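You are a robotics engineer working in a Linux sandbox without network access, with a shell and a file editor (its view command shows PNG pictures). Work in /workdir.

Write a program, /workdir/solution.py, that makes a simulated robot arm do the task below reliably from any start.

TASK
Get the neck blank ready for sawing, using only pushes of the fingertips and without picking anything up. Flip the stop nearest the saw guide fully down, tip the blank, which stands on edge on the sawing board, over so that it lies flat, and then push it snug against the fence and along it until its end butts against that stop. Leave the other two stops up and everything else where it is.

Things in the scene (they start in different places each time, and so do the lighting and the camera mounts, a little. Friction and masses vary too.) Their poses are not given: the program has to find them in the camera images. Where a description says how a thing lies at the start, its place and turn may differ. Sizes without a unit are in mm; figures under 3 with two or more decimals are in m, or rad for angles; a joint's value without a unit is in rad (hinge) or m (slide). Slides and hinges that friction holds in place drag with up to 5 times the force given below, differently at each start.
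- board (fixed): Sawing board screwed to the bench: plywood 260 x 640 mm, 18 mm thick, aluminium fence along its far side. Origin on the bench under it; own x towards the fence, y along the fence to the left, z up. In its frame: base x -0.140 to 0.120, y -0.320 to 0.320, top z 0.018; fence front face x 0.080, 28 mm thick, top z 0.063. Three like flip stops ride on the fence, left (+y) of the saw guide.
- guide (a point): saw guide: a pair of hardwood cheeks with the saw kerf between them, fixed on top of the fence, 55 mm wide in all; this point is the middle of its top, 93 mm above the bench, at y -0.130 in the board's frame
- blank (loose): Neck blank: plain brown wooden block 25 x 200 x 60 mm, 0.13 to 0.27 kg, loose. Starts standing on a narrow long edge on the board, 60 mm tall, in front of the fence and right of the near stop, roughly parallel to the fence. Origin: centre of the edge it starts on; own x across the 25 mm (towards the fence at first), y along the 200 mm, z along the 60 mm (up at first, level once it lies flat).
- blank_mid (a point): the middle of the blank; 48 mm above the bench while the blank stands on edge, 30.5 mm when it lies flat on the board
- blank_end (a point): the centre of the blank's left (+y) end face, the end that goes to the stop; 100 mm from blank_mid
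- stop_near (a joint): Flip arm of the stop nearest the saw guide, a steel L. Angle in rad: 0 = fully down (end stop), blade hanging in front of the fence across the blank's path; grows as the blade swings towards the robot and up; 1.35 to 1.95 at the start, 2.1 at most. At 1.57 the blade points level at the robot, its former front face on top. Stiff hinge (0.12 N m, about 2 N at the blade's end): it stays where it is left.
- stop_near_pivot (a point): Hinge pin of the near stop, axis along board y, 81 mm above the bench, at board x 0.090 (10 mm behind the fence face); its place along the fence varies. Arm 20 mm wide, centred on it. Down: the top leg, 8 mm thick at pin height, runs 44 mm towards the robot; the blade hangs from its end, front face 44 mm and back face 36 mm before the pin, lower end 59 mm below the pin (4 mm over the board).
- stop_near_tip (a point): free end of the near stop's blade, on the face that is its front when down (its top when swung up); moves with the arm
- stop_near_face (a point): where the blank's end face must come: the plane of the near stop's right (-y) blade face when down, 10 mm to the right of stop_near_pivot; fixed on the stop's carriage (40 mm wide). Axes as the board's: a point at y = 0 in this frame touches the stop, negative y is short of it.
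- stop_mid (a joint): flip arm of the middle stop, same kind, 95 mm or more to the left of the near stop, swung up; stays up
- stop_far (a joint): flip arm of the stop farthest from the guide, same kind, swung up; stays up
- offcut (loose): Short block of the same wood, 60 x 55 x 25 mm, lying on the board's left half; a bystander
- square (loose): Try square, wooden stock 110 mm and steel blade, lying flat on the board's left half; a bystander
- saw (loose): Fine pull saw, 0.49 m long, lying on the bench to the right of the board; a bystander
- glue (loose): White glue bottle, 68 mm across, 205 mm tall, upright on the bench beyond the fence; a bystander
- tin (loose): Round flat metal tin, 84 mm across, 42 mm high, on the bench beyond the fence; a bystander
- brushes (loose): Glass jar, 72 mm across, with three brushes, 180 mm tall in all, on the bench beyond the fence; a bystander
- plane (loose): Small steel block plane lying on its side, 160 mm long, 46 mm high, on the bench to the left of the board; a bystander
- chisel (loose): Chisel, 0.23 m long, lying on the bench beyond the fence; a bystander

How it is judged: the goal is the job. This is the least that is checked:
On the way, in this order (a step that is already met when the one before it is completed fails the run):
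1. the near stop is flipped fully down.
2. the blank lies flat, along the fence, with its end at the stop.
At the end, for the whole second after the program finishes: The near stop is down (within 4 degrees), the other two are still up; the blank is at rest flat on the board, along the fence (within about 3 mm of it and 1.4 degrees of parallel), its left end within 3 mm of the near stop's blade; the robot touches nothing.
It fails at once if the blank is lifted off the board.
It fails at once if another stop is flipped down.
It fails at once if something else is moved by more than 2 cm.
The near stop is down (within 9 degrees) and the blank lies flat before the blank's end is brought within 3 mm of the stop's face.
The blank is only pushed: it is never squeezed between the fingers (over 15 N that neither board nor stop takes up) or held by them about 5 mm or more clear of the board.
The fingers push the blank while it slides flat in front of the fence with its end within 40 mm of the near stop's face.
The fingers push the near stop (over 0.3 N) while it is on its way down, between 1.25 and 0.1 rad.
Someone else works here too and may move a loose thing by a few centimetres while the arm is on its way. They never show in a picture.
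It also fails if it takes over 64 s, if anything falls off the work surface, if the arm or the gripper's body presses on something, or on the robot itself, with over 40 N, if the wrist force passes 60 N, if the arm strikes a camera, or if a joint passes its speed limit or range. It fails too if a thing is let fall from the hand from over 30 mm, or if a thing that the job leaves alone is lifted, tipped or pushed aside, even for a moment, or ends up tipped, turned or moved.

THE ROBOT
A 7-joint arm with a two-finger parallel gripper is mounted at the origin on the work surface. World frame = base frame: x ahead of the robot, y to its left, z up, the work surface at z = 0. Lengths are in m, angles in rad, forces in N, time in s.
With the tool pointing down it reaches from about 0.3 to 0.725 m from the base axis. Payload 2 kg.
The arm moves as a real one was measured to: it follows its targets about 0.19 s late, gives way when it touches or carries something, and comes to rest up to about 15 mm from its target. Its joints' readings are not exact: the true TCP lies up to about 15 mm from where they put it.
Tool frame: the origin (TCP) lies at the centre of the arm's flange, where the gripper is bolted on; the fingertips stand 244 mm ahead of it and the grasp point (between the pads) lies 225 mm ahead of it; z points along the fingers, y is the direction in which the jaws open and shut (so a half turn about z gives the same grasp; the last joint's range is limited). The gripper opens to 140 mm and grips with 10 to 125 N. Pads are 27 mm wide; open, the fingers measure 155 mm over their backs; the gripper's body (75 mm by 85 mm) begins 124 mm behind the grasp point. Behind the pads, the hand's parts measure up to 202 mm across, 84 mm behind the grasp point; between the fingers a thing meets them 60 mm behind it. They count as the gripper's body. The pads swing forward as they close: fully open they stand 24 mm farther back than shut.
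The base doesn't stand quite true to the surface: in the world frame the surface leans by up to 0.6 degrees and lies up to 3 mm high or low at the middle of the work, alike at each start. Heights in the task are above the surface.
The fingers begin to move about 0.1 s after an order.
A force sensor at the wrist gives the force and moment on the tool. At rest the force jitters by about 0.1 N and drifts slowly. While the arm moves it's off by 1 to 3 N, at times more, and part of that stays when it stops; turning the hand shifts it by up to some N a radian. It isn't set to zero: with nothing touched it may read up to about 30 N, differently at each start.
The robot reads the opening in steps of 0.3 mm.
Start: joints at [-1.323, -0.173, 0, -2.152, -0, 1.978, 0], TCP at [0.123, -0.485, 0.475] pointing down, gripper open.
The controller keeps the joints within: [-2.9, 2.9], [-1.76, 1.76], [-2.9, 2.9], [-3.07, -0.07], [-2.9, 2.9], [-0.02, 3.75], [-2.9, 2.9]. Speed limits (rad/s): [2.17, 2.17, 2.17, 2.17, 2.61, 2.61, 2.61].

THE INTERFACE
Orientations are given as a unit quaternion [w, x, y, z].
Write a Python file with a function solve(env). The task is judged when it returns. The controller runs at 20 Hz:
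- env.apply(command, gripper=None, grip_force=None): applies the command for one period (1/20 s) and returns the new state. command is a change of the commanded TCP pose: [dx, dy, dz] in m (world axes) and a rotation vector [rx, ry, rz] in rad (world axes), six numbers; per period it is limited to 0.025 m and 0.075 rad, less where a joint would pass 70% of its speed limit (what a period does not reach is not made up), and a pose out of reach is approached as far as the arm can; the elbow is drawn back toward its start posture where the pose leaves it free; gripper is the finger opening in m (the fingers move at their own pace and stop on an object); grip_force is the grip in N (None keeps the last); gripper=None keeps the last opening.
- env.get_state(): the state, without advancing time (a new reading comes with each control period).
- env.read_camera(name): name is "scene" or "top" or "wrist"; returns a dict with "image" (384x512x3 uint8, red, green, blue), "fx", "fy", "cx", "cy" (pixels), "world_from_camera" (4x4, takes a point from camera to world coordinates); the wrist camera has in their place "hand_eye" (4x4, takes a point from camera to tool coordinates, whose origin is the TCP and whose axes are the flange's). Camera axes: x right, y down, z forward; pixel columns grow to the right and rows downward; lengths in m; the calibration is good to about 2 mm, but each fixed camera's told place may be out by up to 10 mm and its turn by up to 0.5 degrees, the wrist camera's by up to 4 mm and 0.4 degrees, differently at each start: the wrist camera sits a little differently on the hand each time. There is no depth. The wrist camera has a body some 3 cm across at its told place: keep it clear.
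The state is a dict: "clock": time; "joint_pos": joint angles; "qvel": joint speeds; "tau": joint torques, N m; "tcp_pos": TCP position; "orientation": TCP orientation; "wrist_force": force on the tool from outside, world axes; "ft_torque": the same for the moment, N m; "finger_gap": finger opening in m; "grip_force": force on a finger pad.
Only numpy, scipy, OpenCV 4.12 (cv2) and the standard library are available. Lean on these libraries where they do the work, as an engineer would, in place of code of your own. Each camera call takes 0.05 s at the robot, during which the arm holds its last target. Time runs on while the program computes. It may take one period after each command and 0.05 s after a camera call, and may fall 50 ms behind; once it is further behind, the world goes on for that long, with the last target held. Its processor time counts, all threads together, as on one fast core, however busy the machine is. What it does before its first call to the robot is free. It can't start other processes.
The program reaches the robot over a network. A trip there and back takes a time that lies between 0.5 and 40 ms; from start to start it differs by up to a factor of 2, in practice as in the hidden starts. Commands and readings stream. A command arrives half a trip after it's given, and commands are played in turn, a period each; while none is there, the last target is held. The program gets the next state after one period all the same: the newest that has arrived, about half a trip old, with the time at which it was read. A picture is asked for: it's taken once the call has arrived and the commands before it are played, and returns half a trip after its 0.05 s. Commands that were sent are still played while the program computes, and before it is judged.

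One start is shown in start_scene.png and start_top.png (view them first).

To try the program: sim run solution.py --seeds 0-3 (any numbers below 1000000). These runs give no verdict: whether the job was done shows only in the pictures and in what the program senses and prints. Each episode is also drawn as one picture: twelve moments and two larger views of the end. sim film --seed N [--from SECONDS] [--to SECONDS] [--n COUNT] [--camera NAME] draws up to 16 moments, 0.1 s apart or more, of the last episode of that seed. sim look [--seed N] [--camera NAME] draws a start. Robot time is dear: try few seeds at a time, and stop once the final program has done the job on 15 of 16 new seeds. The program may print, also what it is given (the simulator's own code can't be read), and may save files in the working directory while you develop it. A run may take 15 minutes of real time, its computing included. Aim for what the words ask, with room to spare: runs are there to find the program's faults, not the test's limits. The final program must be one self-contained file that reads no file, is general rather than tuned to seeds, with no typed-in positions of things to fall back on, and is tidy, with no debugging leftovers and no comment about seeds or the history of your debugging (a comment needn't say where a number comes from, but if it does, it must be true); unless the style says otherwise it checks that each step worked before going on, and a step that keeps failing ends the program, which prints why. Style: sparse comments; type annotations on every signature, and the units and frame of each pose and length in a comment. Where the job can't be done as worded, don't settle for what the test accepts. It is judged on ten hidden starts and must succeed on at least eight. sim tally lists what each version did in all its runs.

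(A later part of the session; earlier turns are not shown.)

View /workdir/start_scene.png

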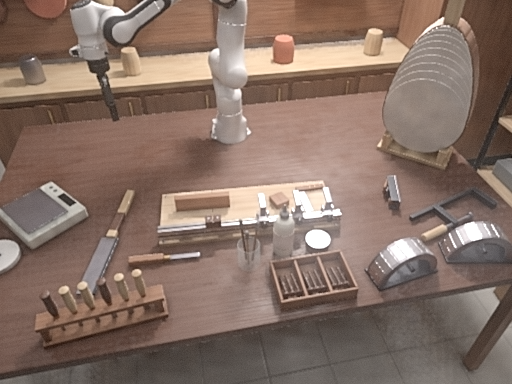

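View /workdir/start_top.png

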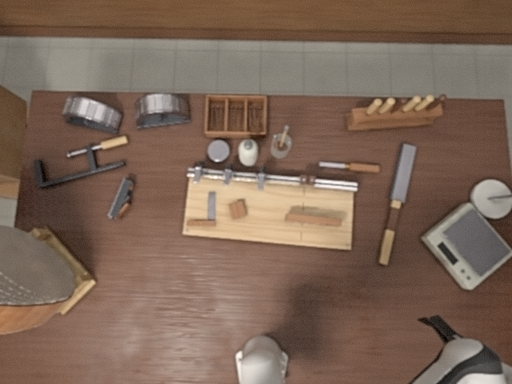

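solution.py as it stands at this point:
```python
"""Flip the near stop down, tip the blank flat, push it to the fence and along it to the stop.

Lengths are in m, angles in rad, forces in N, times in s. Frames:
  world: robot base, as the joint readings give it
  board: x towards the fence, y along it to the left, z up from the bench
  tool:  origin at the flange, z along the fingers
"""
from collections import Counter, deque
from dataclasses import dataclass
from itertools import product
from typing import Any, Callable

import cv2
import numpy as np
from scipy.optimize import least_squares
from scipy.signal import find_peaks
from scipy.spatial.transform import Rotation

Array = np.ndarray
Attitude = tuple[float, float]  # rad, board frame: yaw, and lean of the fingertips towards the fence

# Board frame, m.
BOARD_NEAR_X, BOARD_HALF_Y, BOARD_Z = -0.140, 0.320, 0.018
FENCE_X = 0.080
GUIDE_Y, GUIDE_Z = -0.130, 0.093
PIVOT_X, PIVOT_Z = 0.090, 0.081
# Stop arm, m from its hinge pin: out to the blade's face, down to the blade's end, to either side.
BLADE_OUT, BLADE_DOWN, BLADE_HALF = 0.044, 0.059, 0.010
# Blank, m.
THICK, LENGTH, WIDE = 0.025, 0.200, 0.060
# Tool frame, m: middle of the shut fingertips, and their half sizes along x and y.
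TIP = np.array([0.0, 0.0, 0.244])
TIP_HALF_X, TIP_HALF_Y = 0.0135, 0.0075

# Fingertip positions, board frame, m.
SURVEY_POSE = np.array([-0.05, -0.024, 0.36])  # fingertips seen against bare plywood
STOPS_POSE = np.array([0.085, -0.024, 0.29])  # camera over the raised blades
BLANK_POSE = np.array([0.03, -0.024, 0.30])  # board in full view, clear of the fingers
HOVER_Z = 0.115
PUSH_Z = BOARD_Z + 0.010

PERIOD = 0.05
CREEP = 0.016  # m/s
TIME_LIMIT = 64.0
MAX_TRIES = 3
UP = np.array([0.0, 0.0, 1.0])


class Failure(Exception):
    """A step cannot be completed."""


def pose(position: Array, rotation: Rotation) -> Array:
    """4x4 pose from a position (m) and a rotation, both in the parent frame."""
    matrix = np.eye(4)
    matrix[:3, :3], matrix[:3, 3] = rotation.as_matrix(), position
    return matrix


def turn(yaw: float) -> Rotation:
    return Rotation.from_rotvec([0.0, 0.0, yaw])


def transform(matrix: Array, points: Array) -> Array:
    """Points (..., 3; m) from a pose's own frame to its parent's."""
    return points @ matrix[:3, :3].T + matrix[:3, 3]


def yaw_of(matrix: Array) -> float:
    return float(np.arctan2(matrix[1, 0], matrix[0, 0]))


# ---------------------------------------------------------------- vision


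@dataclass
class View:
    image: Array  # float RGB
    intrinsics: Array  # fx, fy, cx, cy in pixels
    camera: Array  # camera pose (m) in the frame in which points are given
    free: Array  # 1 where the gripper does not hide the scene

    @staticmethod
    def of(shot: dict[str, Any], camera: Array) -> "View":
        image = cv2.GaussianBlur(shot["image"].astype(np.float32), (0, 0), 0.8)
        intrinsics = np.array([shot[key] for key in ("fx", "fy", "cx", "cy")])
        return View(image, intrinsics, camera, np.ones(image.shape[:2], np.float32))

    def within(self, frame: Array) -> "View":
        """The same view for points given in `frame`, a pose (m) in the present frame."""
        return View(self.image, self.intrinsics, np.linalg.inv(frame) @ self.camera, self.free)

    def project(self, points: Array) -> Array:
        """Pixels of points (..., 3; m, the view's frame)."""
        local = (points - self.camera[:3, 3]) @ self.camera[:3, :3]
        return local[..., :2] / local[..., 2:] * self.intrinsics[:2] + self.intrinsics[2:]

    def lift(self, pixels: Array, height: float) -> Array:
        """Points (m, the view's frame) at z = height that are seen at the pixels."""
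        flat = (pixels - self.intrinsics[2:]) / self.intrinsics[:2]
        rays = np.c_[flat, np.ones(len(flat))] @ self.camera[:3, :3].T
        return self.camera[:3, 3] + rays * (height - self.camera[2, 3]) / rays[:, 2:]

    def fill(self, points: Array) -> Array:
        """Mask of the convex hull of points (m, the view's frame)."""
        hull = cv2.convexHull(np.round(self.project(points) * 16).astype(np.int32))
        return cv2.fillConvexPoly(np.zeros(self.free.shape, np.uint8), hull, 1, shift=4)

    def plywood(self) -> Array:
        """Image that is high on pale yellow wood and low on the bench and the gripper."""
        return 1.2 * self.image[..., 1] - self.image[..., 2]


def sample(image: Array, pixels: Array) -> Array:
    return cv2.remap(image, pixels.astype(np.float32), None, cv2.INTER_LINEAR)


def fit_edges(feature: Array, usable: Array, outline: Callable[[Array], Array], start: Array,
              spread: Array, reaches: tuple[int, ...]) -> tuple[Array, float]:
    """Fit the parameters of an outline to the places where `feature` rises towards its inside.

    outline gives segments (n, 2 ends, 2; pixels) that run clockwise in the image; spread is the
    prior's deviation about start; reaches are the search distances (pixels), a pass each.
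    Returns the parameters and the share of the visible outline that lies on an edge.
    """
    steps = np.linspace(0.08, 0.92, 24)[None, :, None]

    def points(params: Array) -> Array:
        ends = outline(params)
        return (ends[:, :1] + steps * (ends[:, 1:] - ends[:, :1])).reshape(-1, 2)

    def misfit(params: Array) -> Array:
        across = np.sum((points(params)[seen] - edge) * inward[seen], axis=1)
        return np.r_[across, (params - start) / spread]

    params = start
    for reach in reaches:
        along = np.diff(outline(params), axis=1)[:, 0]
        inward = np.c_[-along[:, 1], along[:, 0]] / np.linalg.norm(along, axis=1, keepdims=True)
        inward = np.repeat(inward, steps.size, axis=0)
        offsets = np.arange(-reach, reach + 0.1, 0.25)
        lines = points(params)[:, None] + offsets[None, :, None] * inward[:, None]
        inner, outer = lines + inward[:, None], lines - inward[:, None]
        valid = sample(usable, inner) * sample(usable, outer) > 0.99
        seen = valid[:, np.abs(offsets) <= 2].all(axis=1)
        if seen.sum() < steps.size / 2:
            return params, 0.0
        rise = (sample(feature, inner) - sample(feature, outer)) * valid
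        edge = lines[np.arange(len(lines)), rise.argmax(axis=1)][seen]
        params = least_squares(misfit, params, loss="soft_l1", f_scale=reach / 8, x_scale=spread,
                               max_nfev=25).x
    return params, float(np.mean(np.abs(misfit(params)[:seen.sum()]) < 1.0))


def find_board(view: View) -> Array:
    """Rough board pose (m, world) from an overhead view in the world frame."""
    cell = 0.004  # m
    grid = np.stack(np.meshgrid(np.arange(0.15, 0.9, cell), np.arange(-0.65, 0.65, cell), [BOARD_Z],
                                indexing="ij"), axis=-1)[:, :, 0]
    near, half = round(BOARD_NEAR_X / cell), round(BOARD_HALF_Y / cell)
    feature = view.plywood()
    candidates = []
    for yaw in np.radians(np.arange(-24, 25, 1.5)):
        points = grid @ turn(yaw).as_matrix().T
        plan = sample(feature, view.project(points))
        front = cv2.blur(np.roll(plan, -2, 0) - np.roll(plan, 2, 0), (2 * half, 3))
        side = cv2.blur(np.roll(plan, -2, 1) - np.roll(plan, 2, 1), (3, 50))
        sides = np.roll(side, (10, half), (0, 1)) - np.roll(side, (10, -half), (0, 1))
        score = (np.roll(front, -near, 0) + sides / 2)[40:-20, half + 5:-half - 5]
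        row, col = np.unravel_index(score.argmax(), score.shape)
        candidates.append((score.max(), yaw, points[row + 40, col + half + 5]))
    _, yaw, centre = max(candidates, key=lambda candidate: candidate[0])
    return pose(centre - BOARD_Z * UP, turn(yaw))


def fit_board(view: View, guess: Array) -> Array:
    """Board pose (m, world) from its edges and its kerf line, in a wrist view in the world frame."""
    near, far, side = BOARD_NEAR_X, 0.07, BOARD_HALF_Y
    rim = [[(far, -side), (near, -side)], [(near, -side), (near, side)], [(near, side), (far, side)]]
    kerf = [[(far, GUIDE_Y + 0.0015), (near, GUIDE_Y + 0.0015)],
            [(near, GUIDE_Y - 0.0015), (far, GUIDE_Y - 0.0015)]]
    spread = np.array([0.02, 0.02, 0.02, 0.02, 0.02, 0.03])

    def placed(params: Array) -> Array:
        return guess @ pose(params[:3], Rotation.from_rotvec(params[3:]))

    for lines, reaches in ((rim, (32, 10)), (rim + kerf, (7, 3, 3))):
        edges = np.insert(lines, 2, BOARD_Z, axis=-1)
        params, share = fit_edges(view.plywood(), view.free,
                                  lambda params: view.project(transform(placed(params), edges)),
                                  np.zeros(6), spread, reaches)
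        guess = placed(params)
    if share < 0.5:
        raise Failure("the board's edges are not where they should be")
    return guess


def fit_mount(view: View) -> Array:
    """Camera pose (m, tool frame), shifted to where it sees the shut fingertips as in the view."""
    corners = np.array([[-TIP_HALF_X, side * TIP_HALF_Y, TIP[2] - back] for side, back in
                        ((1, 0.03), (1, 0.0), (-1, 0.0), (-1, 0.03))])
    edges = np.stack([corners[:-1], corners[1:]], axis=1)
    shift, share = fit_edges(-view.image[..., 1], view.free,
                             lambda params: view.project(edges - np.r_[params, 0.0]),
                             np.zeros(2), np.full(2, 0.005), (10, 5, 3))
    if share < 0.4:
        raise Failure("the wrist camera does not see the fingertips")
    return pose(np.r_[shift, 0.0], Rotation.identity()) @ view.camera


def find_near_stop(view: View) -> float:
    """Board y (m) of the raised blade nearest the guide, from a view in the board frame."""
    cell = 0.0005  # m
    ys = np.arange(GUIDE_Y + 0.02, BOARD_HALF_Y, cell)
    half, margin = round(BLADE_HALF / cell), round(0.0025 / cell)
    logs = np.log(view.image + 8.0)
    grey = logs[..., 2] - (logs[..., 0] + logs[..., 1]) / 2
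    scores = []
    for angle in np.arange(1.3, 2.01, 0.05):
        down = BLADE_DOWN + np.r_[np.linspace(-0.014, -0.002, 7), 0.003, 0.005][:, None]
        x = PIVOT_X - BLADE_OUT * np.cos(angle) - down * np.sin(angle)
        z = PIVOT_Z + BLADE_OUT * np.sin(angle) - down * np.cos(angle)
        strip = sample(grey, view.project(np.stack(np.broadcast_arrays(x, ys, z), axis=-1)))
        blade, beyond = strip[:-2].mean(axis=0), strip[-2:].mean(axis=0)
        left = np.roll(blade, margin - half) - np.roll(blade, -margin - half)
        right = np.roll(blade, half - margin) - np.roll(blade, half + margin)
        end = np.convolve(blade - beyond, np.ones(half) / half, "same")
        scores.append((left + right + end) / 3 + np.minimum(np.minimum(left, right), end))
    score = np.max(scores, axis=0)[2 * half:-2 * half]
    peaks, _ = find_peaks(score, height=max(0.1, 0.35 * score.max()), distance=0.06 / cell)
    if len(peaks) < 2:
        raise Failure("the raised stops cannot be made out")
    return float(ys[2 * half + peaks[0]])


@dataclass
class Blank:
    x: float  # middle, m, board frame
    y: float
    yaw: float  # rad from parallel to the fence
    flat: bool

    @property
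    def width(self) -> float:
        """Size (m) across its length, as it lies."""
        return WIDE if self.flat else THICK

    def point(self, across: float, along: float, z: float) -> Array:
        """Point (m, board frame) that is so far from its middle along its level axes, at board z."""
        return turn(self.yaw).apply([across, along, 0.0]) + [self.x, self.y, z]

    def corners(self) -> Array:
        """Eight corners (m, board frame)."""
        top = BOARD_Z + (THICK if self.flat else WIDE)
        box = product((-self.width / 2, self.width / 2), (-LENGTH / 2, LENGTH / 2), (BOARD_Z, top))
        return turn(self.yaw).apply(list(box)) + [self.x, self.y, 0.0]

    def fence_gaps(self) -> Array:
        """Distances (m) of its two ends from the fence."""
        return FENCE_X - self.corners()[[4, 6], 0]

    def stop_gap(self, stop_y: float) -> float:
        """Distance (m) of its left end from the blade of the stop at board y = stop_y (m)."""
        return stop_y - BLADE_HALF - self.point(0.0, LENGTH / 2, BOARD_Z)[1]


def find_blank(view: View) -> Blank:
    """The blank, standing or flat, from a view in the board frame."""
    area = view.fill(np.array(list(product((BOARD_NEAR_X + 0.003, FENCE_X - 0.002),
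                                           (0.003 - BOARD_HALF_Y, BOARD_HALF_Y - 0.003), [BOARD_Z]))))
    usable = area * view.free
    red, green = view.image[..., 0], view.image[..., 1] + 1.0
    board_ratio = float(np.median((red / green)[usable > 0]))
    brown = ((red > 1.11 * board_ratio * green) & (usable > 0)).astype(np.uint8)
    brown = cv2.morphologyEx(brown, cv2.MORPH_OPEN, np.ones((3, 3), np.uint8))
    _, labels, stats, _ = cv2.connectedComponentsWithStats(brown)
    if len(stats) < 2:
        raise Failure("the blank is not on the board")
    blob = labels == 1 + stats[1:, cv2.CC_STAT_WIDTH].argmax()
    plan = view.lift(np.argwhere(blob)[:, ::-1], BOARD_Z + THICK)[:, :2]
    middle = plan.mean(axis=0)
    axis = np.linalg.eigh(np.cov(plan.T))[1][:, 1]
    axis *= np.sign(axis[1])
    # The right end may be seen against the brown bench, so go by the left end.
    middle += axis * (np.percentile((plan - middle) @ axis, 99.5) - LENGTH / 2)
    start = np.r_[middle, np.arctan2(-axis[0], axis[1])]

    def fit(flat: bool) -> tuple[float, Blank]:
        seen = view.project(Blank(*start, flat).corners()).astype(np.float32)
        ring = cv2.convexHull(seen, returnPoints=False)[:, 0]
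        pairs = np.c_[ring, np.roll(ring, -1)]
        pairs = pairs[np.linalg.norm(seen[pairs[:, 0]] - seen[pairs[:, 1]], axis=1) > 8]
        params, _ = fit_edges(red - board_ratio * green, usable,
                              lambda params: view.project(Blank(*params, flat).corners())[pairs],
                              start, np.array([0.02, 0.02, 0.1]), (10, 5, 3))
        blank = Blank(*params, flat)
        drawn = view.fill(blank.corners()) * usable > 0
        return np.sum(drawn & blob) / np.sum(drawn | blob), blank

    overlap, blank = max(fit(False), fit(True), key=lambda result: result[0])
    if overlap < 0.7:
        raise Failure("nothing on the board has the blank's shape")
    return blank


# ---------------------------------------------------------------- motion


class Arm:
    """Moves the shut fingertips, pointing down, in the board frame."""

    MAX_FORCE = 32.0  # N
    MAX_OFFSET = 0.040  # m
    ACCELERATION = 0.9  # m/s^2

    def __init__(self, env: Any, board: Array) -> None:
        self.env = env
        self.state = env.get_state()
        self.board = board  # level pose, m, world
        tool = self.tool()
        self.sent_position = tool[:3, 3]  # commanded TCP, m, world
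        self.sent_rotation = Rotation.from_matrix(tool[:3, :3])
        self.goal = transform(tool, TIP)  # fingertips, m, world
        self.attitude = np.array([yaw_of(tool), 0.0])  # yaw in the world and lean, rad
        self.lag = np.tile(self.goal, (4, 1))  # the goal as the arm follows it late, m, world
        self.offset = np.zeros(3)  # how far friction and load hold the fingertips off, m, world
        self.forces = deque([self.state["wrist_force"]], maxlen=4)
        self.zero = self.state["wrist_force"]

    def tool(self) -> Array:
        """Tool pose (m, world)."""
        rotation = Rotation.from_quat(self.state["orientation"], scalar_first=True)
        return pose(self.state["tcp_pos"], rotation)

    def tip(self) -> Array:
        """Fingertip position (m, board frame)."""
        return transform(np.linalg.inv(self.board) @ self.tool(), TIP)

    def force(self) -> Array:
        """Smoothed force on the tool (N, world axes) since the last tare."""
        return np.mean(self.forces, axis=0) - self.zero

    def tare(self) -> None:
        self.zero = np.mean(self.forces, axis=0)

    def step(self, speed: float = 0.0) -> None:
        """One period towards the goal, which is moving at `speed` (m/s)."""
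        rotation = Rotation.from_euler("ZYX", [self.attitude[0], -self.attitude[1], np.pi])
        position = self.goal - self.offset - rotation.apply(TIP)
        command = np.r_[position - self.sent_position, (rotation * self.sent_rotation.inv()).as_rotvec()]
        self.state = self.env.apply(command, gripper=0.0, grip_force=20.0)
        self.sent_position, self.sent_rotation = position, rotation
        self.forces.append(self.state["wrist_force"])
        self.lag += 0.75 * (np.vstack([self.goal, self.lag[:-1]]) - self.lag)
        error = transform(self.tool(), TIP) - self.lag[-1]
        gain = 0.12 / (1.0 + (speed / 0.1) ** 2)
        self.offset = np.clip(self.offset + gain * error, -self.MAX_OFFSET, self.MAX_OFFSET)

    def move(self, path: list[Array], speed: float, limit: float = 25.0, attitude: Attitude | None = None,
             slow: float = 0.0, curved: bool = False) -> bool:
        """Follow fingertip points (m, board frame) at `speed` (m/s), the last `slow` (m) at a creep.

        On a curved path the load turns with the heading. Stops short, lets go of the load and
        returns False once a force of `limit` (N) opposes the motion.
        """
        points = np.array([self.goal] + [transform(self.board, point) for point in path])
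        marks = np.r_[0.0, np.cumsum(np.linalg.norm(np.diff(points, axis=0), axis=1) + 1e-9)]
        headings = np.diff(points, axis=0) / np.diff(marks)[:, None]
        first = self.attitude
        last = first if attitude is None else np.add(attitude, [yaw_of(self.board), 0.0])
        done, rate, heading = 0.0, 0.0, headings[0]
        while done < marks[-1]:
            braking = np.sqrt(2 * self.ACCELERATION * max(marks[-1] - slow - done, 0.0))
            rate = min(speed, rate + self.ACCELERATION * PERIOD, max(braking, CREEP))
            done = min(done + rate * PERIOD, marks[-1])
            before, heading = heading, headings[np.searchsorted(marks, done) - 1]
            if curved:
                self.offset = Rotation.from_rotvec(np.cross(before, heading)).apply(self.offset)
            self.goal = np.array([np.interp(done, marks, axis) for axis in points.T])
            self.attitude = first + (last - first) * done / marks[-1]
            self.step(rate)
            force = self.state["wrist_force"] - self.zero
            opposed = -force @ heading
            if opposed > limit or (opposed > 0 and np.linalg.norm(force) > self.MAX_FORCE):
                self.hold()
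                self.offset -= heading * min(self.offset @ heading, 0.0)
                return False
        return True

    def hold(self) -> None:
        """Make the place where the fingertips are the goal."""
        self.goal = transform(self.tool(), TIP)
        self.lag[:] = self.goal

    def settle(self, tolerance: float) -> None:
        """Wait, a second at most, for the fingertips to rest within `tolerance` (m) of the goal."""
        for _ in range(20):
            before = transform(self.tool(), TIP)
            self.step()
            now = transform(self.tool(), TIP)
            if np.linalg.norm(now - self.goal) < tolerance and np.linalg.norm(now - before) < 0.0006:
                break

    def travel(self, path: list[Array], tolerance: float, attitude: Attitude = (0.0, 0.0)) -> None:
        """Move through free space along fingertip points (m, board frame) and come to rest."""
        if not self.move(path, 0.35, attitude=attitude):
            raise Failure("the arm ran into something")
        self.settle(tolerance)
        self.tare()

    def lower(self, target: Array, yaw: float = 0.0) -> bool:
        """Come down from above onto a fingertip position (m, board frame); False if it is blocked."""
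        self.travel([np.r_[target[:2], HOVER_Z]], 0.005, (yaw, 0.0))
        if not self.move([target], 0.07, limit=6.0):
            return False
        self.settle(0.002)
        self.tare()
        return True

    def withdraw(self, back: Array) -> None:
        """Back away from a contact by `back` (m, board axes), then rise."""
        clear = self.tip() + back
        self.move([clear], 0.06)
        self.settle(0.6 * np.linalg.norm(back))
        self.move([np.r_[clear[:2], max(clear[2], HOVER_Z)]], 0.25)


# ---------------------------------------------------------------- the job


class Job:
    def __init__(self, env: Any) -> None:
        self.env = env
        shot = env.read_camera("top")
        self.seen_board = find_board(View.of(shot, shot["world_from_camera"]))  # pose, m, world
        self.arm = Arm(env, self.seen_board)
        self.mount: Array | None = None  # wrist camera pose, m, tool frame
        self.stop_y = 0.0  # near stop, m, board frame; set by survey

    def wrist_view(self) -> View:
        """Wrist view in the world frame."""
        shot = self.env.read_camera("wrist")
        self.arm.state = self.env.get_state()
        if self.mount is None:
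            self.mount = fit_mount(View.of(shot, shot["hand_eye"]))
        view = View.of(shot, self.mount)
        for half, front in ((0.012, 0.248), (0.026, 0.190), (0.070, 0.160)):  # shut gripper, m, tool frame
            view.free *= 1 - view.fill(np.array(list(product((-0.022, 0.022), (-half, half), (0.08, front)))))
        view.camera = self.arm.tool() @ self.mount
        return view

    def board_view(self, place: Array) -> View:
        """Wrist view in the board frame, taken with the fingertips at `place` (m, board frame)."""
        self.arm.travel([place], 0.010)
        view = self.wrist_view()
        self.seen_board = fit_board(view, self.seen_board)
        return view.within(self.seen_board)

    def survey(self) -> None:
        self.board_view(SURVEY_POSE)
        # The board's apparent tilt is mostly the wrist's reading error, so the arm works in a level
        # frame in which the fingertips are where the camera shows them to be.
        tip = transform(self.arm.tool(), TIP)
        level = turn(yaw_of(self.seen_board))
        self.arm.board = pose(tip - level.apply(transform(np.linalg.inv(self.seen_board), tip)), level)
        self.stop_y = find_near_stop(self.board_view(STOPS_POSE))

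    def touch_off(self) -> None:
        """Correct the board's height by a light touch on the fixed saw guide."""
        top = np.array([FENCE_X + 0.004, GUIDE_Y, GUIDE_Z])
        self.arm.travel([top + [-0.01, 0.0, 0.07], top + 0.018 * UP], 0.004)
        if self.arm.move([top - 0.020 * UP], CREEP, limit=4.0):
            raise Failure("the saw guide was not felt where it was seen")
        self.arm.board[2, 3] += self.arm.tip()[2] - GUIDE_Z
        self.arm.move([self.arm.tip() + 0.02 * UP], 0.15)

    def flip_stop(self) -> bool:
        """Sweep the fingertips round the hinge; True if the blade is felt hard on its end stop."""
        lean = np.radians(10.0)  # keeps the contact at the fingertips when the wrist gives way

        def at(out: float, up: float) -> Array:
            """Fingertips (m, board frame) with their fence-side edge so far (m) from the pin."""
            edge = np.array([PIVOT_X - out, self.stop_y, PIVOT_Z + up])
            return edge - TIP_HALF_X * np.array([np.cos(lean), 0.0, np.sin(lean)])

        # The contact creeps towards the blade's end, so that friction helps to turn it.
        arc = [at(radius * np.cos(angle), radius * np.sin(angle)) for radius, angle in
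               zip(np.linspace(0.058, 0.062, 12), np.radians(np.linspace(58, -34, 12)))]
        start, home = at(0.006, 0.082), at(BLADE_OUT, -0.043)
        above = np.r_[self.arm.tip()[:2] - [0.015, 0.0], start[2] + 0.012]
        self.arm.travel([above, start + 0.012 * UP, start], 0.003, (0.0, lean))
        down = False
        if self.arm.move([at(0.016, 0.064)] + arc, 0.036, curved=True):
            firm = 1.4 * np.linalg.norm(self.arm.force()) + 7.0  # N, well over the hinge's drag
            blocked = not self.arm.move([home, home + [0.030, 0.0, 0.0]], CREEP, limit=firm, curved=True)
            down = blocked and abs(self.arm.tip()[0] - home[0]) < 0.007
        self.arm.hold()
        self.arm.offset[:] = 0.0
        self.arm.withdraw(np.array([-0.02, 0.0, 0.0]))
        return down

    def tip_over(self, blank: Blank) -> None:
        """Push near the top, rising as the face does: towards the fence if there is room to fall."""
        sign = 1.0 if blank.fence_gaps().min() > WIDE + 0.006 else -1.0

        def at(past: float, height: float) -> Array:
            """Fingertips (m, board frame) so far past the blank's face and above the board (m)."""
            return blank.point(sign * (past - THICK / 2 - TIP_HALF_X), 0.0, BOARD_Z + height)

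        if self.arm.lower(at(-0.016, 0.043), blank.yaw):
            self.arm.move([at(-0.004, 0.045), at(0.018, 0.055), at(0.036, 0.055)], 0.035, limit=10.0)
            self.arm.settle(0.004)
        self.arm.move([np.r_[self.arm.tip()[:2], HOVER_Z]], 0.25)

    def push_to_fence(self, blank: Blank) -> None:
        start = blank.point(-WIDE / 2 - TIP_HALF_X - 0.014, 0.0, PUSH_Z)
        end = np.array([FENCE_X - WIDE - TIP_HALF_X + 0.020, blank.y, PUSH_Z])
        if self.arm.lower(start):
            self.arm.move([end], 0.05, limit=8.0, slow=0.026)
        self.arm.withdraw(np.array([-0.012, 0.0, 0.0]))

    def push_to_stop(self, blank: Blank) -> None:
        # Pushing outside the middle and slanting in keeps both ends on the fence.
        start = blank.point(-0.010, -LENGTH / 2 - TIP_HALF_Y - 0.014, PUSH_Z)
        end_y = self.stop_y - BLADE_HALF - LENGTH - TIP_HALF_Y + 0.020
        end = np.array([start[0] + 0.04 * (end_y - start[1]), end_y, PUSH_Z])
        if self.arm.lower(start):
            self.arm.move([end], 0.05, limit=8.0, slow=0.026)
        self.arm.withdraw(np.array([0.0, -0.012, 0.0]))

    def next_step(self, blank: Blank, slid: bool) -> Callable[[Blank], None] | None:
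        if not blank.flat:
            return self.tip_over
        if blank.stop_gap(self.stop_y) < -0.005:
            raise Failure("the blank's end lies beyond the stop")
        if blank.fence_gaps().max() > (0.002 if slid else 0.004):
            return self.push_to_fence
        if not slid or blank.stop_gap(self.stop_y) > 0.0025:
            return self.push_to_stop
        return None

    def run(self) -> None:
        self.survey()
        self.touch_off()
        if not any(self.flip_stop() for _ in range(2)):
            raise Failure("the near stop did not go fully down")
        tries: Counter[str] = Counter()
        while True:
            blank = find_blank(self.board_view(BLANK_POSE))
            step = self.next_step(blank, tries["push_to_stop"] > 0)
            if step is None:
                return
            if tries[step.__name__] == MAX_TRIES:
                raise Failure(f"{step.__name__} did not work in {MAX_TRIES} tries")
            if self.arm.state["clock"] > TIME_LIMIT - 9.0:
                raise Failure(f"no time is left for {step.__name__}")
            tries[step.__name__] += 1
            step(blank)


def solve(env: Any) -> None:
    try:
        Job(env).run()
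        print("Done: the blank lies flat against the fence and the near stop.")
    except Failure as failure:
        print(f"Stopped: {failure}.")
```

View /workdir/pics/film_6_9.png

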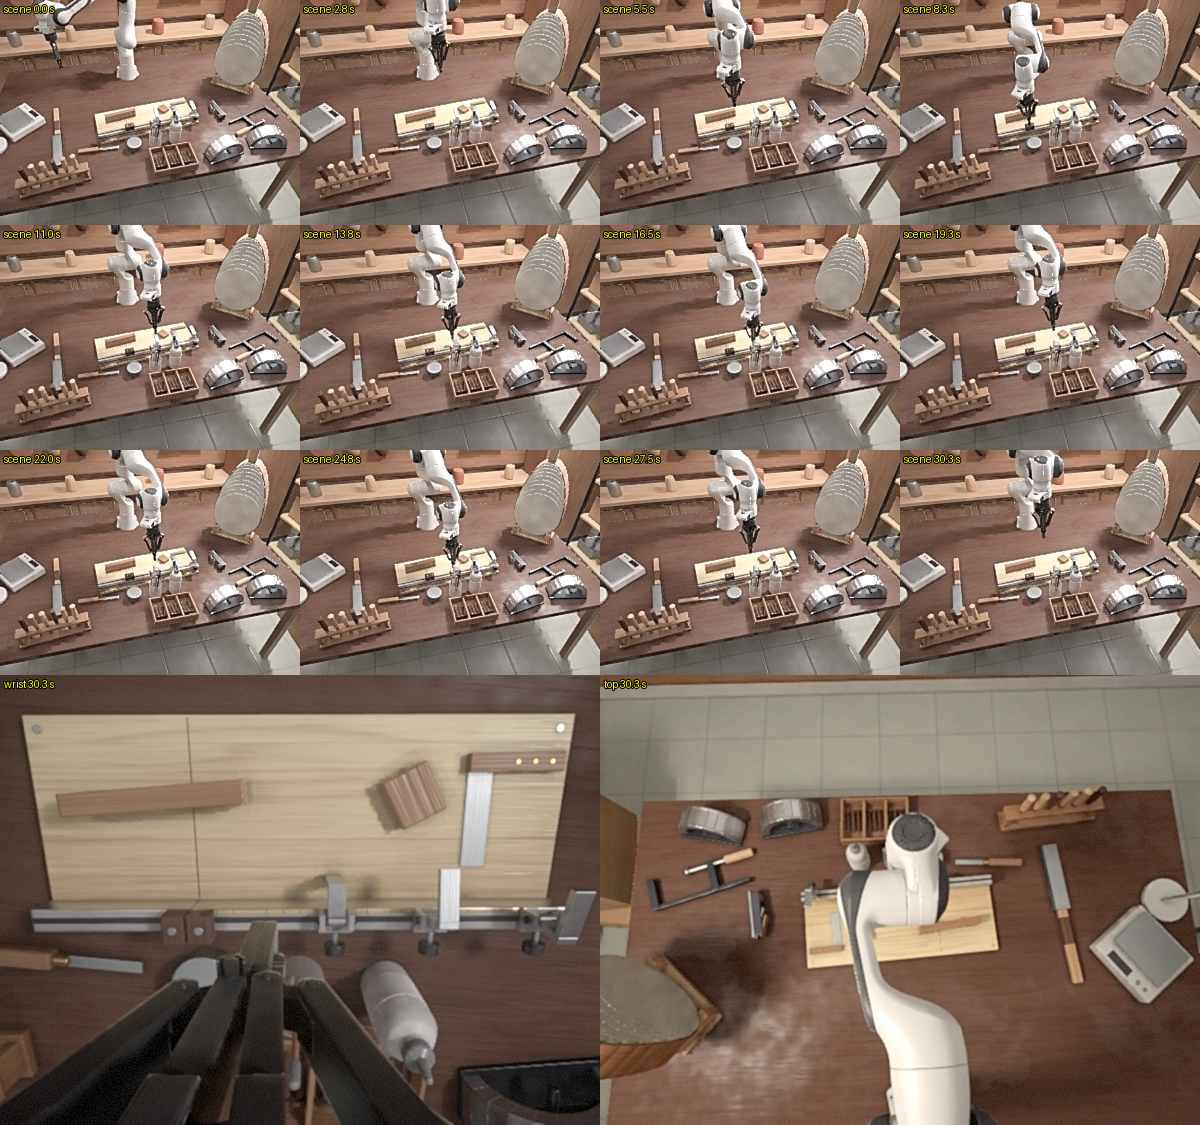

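```bash
cd /workdir; cat > t6.py <<'E'
import sys,pickle,glob,time,numpy as np,cv2
from solution import *
np.set_printoptions(precision=2,suppress=True,linewidth=160)
class E:
    def read_camera(s,n): return s.c
    def get_state(s): return s.s
def views(f):
    D=pickle.load(open(f,'rb'))
    B=find_board(View.of(D['im'][0][1],D['im'][0][1]['world_from_camera']))
    j=Job.__new__(Job); j.env=E(); j.mount=None; j.arm=Arm.__new__(Arm)
    for i,(n,c,s) in enumerate(D['im'][1:]):
        j.env.c,j.env.s=c,s; v=j.wrist_view(); B=fit_board(v,B); yield v.within(B)
if __name__=='__main__':
  out=[]
  for f in sorted(glob.glob('d/run_*'))[1:]:
    vs=list(views(f))
    for w in vs[2:3]+vs[-1:]:
        r=w.image[...,0]/(w.image[...,1]+1); m=np.median(r[60:180,100:400]); 
        out.append(np.hstack([w.image[20:240,:,::-1],np.dstack([(r/m-.95)[20:240]*800]*3)]).clip(0,255).astype(np.uint8))
        print(m,np.percentile((r/m)[60:190,40:300],[80,90,95,99]))
  cv2.imwrite('m.png',np.vstack(out))
E
python3 t6.py
```

View /workdir/m.png

```text
1.1054611 [1.02 1.08 1.12 1.13]
1.1054611 [1.02 1.08 1.12 1.13]
1.1304507 [1.02 1.1  1.14 1.14]
1.1247008 [1.03 1.15 1.16 1.17]
1.1067812 [1.01 1.1  1.15 1.17]
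1.105427 [1.01 1.16 1.17 1.18]
```

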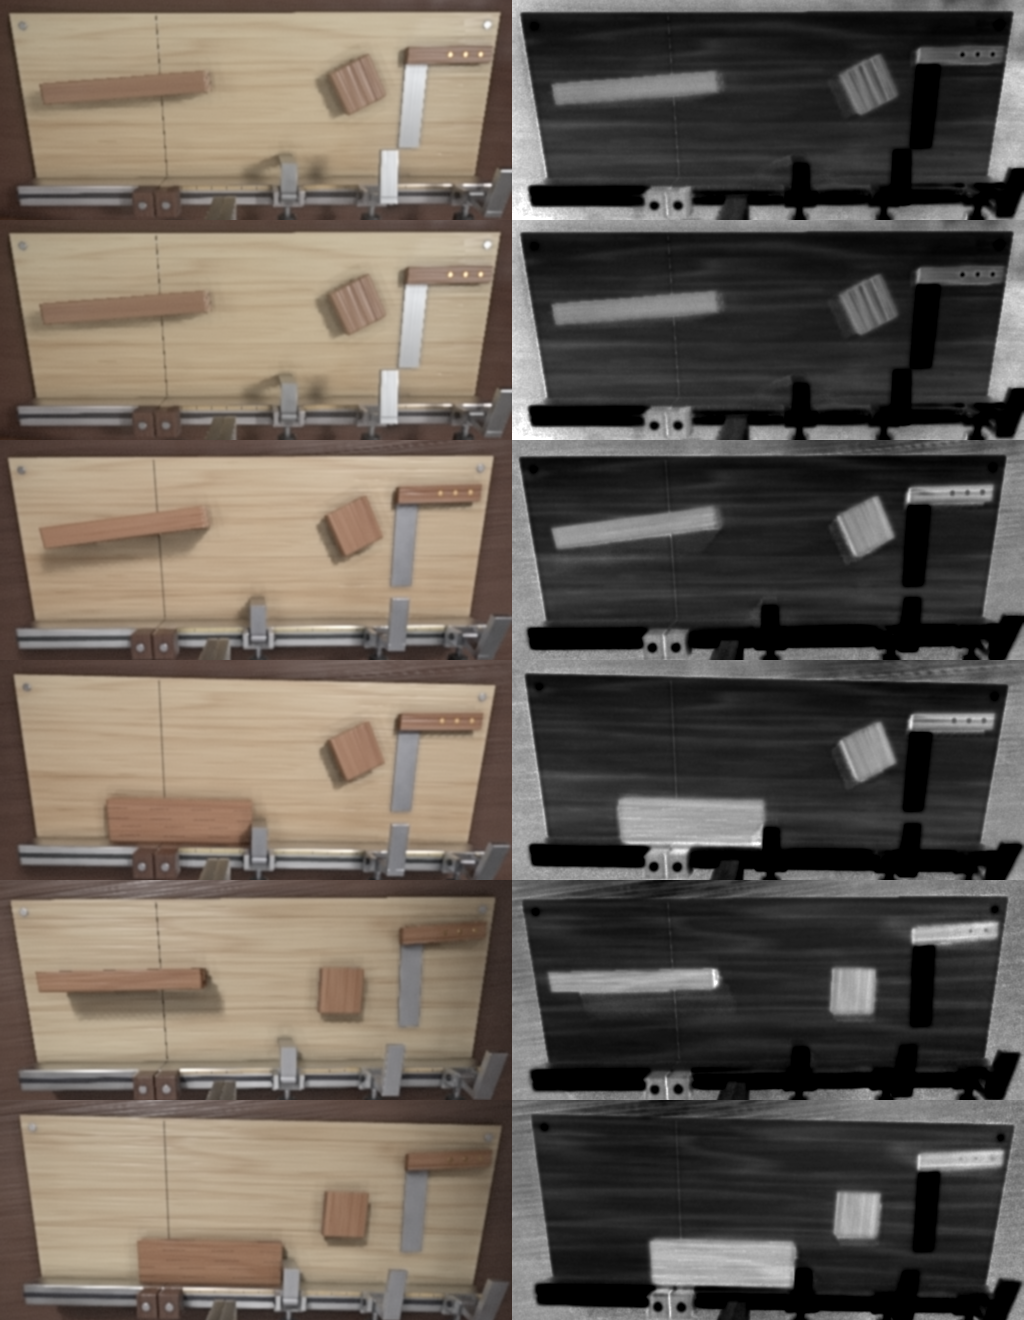

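```bash
cd /workdir; cat > ed.py <<'E'
s=open('solution.py').read()
def rep(a,b):
    global s
    assert s.count(a)==1,a
    s=s.replace(a,b)
def between(a,b,new):
    global s
    i=s.index(a); k=s.index(b,i); s=s[:i]+new+s[k:]
def save(): open('solution.py','w').write(s)
E
python3 - <<'E'
exec(open('ed.py').read())
between("    red, green = view.image","    brown = cv2.morph",'''    red, green, blue = np.moveaxis(view.image, -1, 0)
    chroma = np.abs(red - blue) + 1.0
    # Redness beyond the plywood's own hue: neither shadow nor white glare adds to it.
    redness = red - green - np.median(((red - green) / chroma)[usable > 0]) * (red - blue)
    hue = redness / (chroma + 20.0)
    brown = ((hue > 0.5 * np.percentile(hue[usable > 0], 96)) & (usable > 0)).astype(np.uint8)
''')
rep("fit_edges(red - board_ratio * green, usable,","fit_edges(redness, usable,")
between("        rotation = Rotation.from_euler(\"ZYX\"","        self.forces.append",'''        rotation = Rotation.from_euler("ZYX", [self.attitude[0], -self.attitude[1], np.pi])
        shift = self.goal - self.offset - rotation.apply(TIP) - self.sent_position
        twist = (rotation * self.sent_rotation.inv()).as_rotvec()
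        # The controller drops what exceeds its limits for a period, so stay below them.
        scale = 1.0 / max(1.0, np.linalg.norm(shift) / 0.018, np.linalg.norm(twist) / 0.06)
        self.state = self.env.apply(scale * np.r_[shift, twist], gripper=0.0, grip_force=20.0)
        self.sent_position = self.sent_position + scale * shift
        self.sent_rotation = Rotation.from_rotvec(scale * twist) * self.sent_rotation
''')
rep("self.move(path, 0.35,","self.move(path, 0.32,")
rep("np.linspace(0.058, 0.062, 12), np.radians(np.linspace(58, -34, 12))","np.linspace(0.055, 0.057, 12), np.radians(np.linspace(58, -32, 12))")
rep("at(BLADE_OUT, -0.043)","at(BLADE_OUT, -0.040)")
rep("1.4 * np.linalg.norm(self.arm.force()) + 7.0","1.2 * np.linalg.norm(self.arm.force()) + 6.0")
rep("[home, home + [0.030, 0.0, 0.0]], CREEP, limit=firm","[home, home + [0.028, 0.0, -0.013]], 0.02, limit=firm")
rep("np.array([-0.02, 0.0, 0.0]))\n        return down","np.array([-0.016, 0.0, 0.0]))\n        return down")
rep("    def tip_over(",'''    def look(self) -> Blank:
        try:
            return find_blank(self.board_view(BLANK_POSE))
        except Failure:
            return find_blank(self.board_view(BLANK_POSE + [0.01, -0.04, 0.04]))

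    def tip_over(''')
rep("blank = find_blank(self.board_view(BLANK_POSE))","blank = self.look()")
save()
E
cat > t7.py <<'E'
from t6 import *
import solution
for f in sorted(glob.glob('d/run_*')):
    vs=list(views(f)); print(f, find_near_stop(vs[1]))
    for w in vs[:1]+vs[3 if '000' in f else 2:]:
        b=find_blank(w); print('  %.1f %.1f %.2f'%(b.x*1e3,b.y*1e3+110,np.degrees(b.yaw)),b.flat,b.fence_gaps()*1e3)
c=pickle.load(open('d/p0.pkl','rb'))['top']
for i in [1,2,3]+list(range(6,18)):
    c['image']=cv2.imread(f'pics/look_{i}.png')[...,::-1]; v=View.of(c,c['world_from_camera']); B=find_board(v)
    try: b=find_blank(v.within(B)); print(i,'%.1f %.1f %.2f'%(b.x*1e3,b.y*1e3,np.degrees(b.yaw)),b.flat,find_near_stop(v.within(B)))
    except Failure as e: print(i,e)
E
python3 t7.py
```

```text
d/run_000.pkl4848 0.019000000000000114
  -50.7 -60.6 -3.41 False [124.16 112.26]
  -51.0 -60.4 -4.07 False [125.6  111.42]
  -8.3 -64.1 -3.95 True [65.22 51.45]
  51.9 -65.7 -0.05 True [-1.82 -1.98]
  51.6 19.0 -0.02 True [-1.61 -1.68]
d/run_001.pkl5702 0.041000000000000134
  -46.3 -50.8 5.27 False [104.67 123.05]
  -47.0 -50.2 4.17 False [107.25 121.8 ]
d/run_002.pkl5141 0.0060000000000001025
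  -50.2 -48.9 7.71 False [104.36 131.18]
  -50.9 -48.7 6.92 False [106.42 130.51]
  -9.1 -44.1 6.90 True [47.35 71.37]
  51.9 -39.8 -0.17 True [-1.6  -2.19]
  51.0 6.1 -0.45 True [-0.18 -1.75]
d/run_003.pkl5056 0.04050000000000013
  -37.4 -58.4 1.09 False [103.05 106.85]
  -37.9 -56.7 0.91 False [103.77 106.95]
  4.1 -56.7 0.94 True [44.23 47.5 ]
  51.5 -58.2 -0.15 True [-1.24 -1.75]
  51.5 42.2 -0.52 True [-0.63 -2.46]
1 -50.7 -172.3 -4.66 False 0.017500000000000113
2 -32.9 -164.5 -5.90 False 0.028000000000000122
3 -47.4 -161.2 -3.41 False 0.023500000000000118
6 -26.2 -150.8 2.20 False 0.022000000000000117
7 -45.3 -170.2 -7.77 False 0.017500000000000113
8 -55.4 -177.5 -1.00 False 0.029000000000000123
9 -29.6 -156.7 7.00 False 0.043000000000000135
10 -44.4 -164.7 2.66 False 0.01350000000000011
11 -42.8 -162.7 3.93 False 0.041500000000000134
12 -51.7 -160.5 6.22 False 0.005000000000000102
13 -37.4 -164.9 0.51 False 0.04500000000000014
14 -44.5 -156.7 -5.84 False 0.004500000000000101
15 -41.8 -178.5 0.26 False 0.043500000000000136
16 -50.0 -164.3 -3.18 False 0.023500000000000118
17 -46.3 -175.9 7.96 False 0.008000000000000104
```

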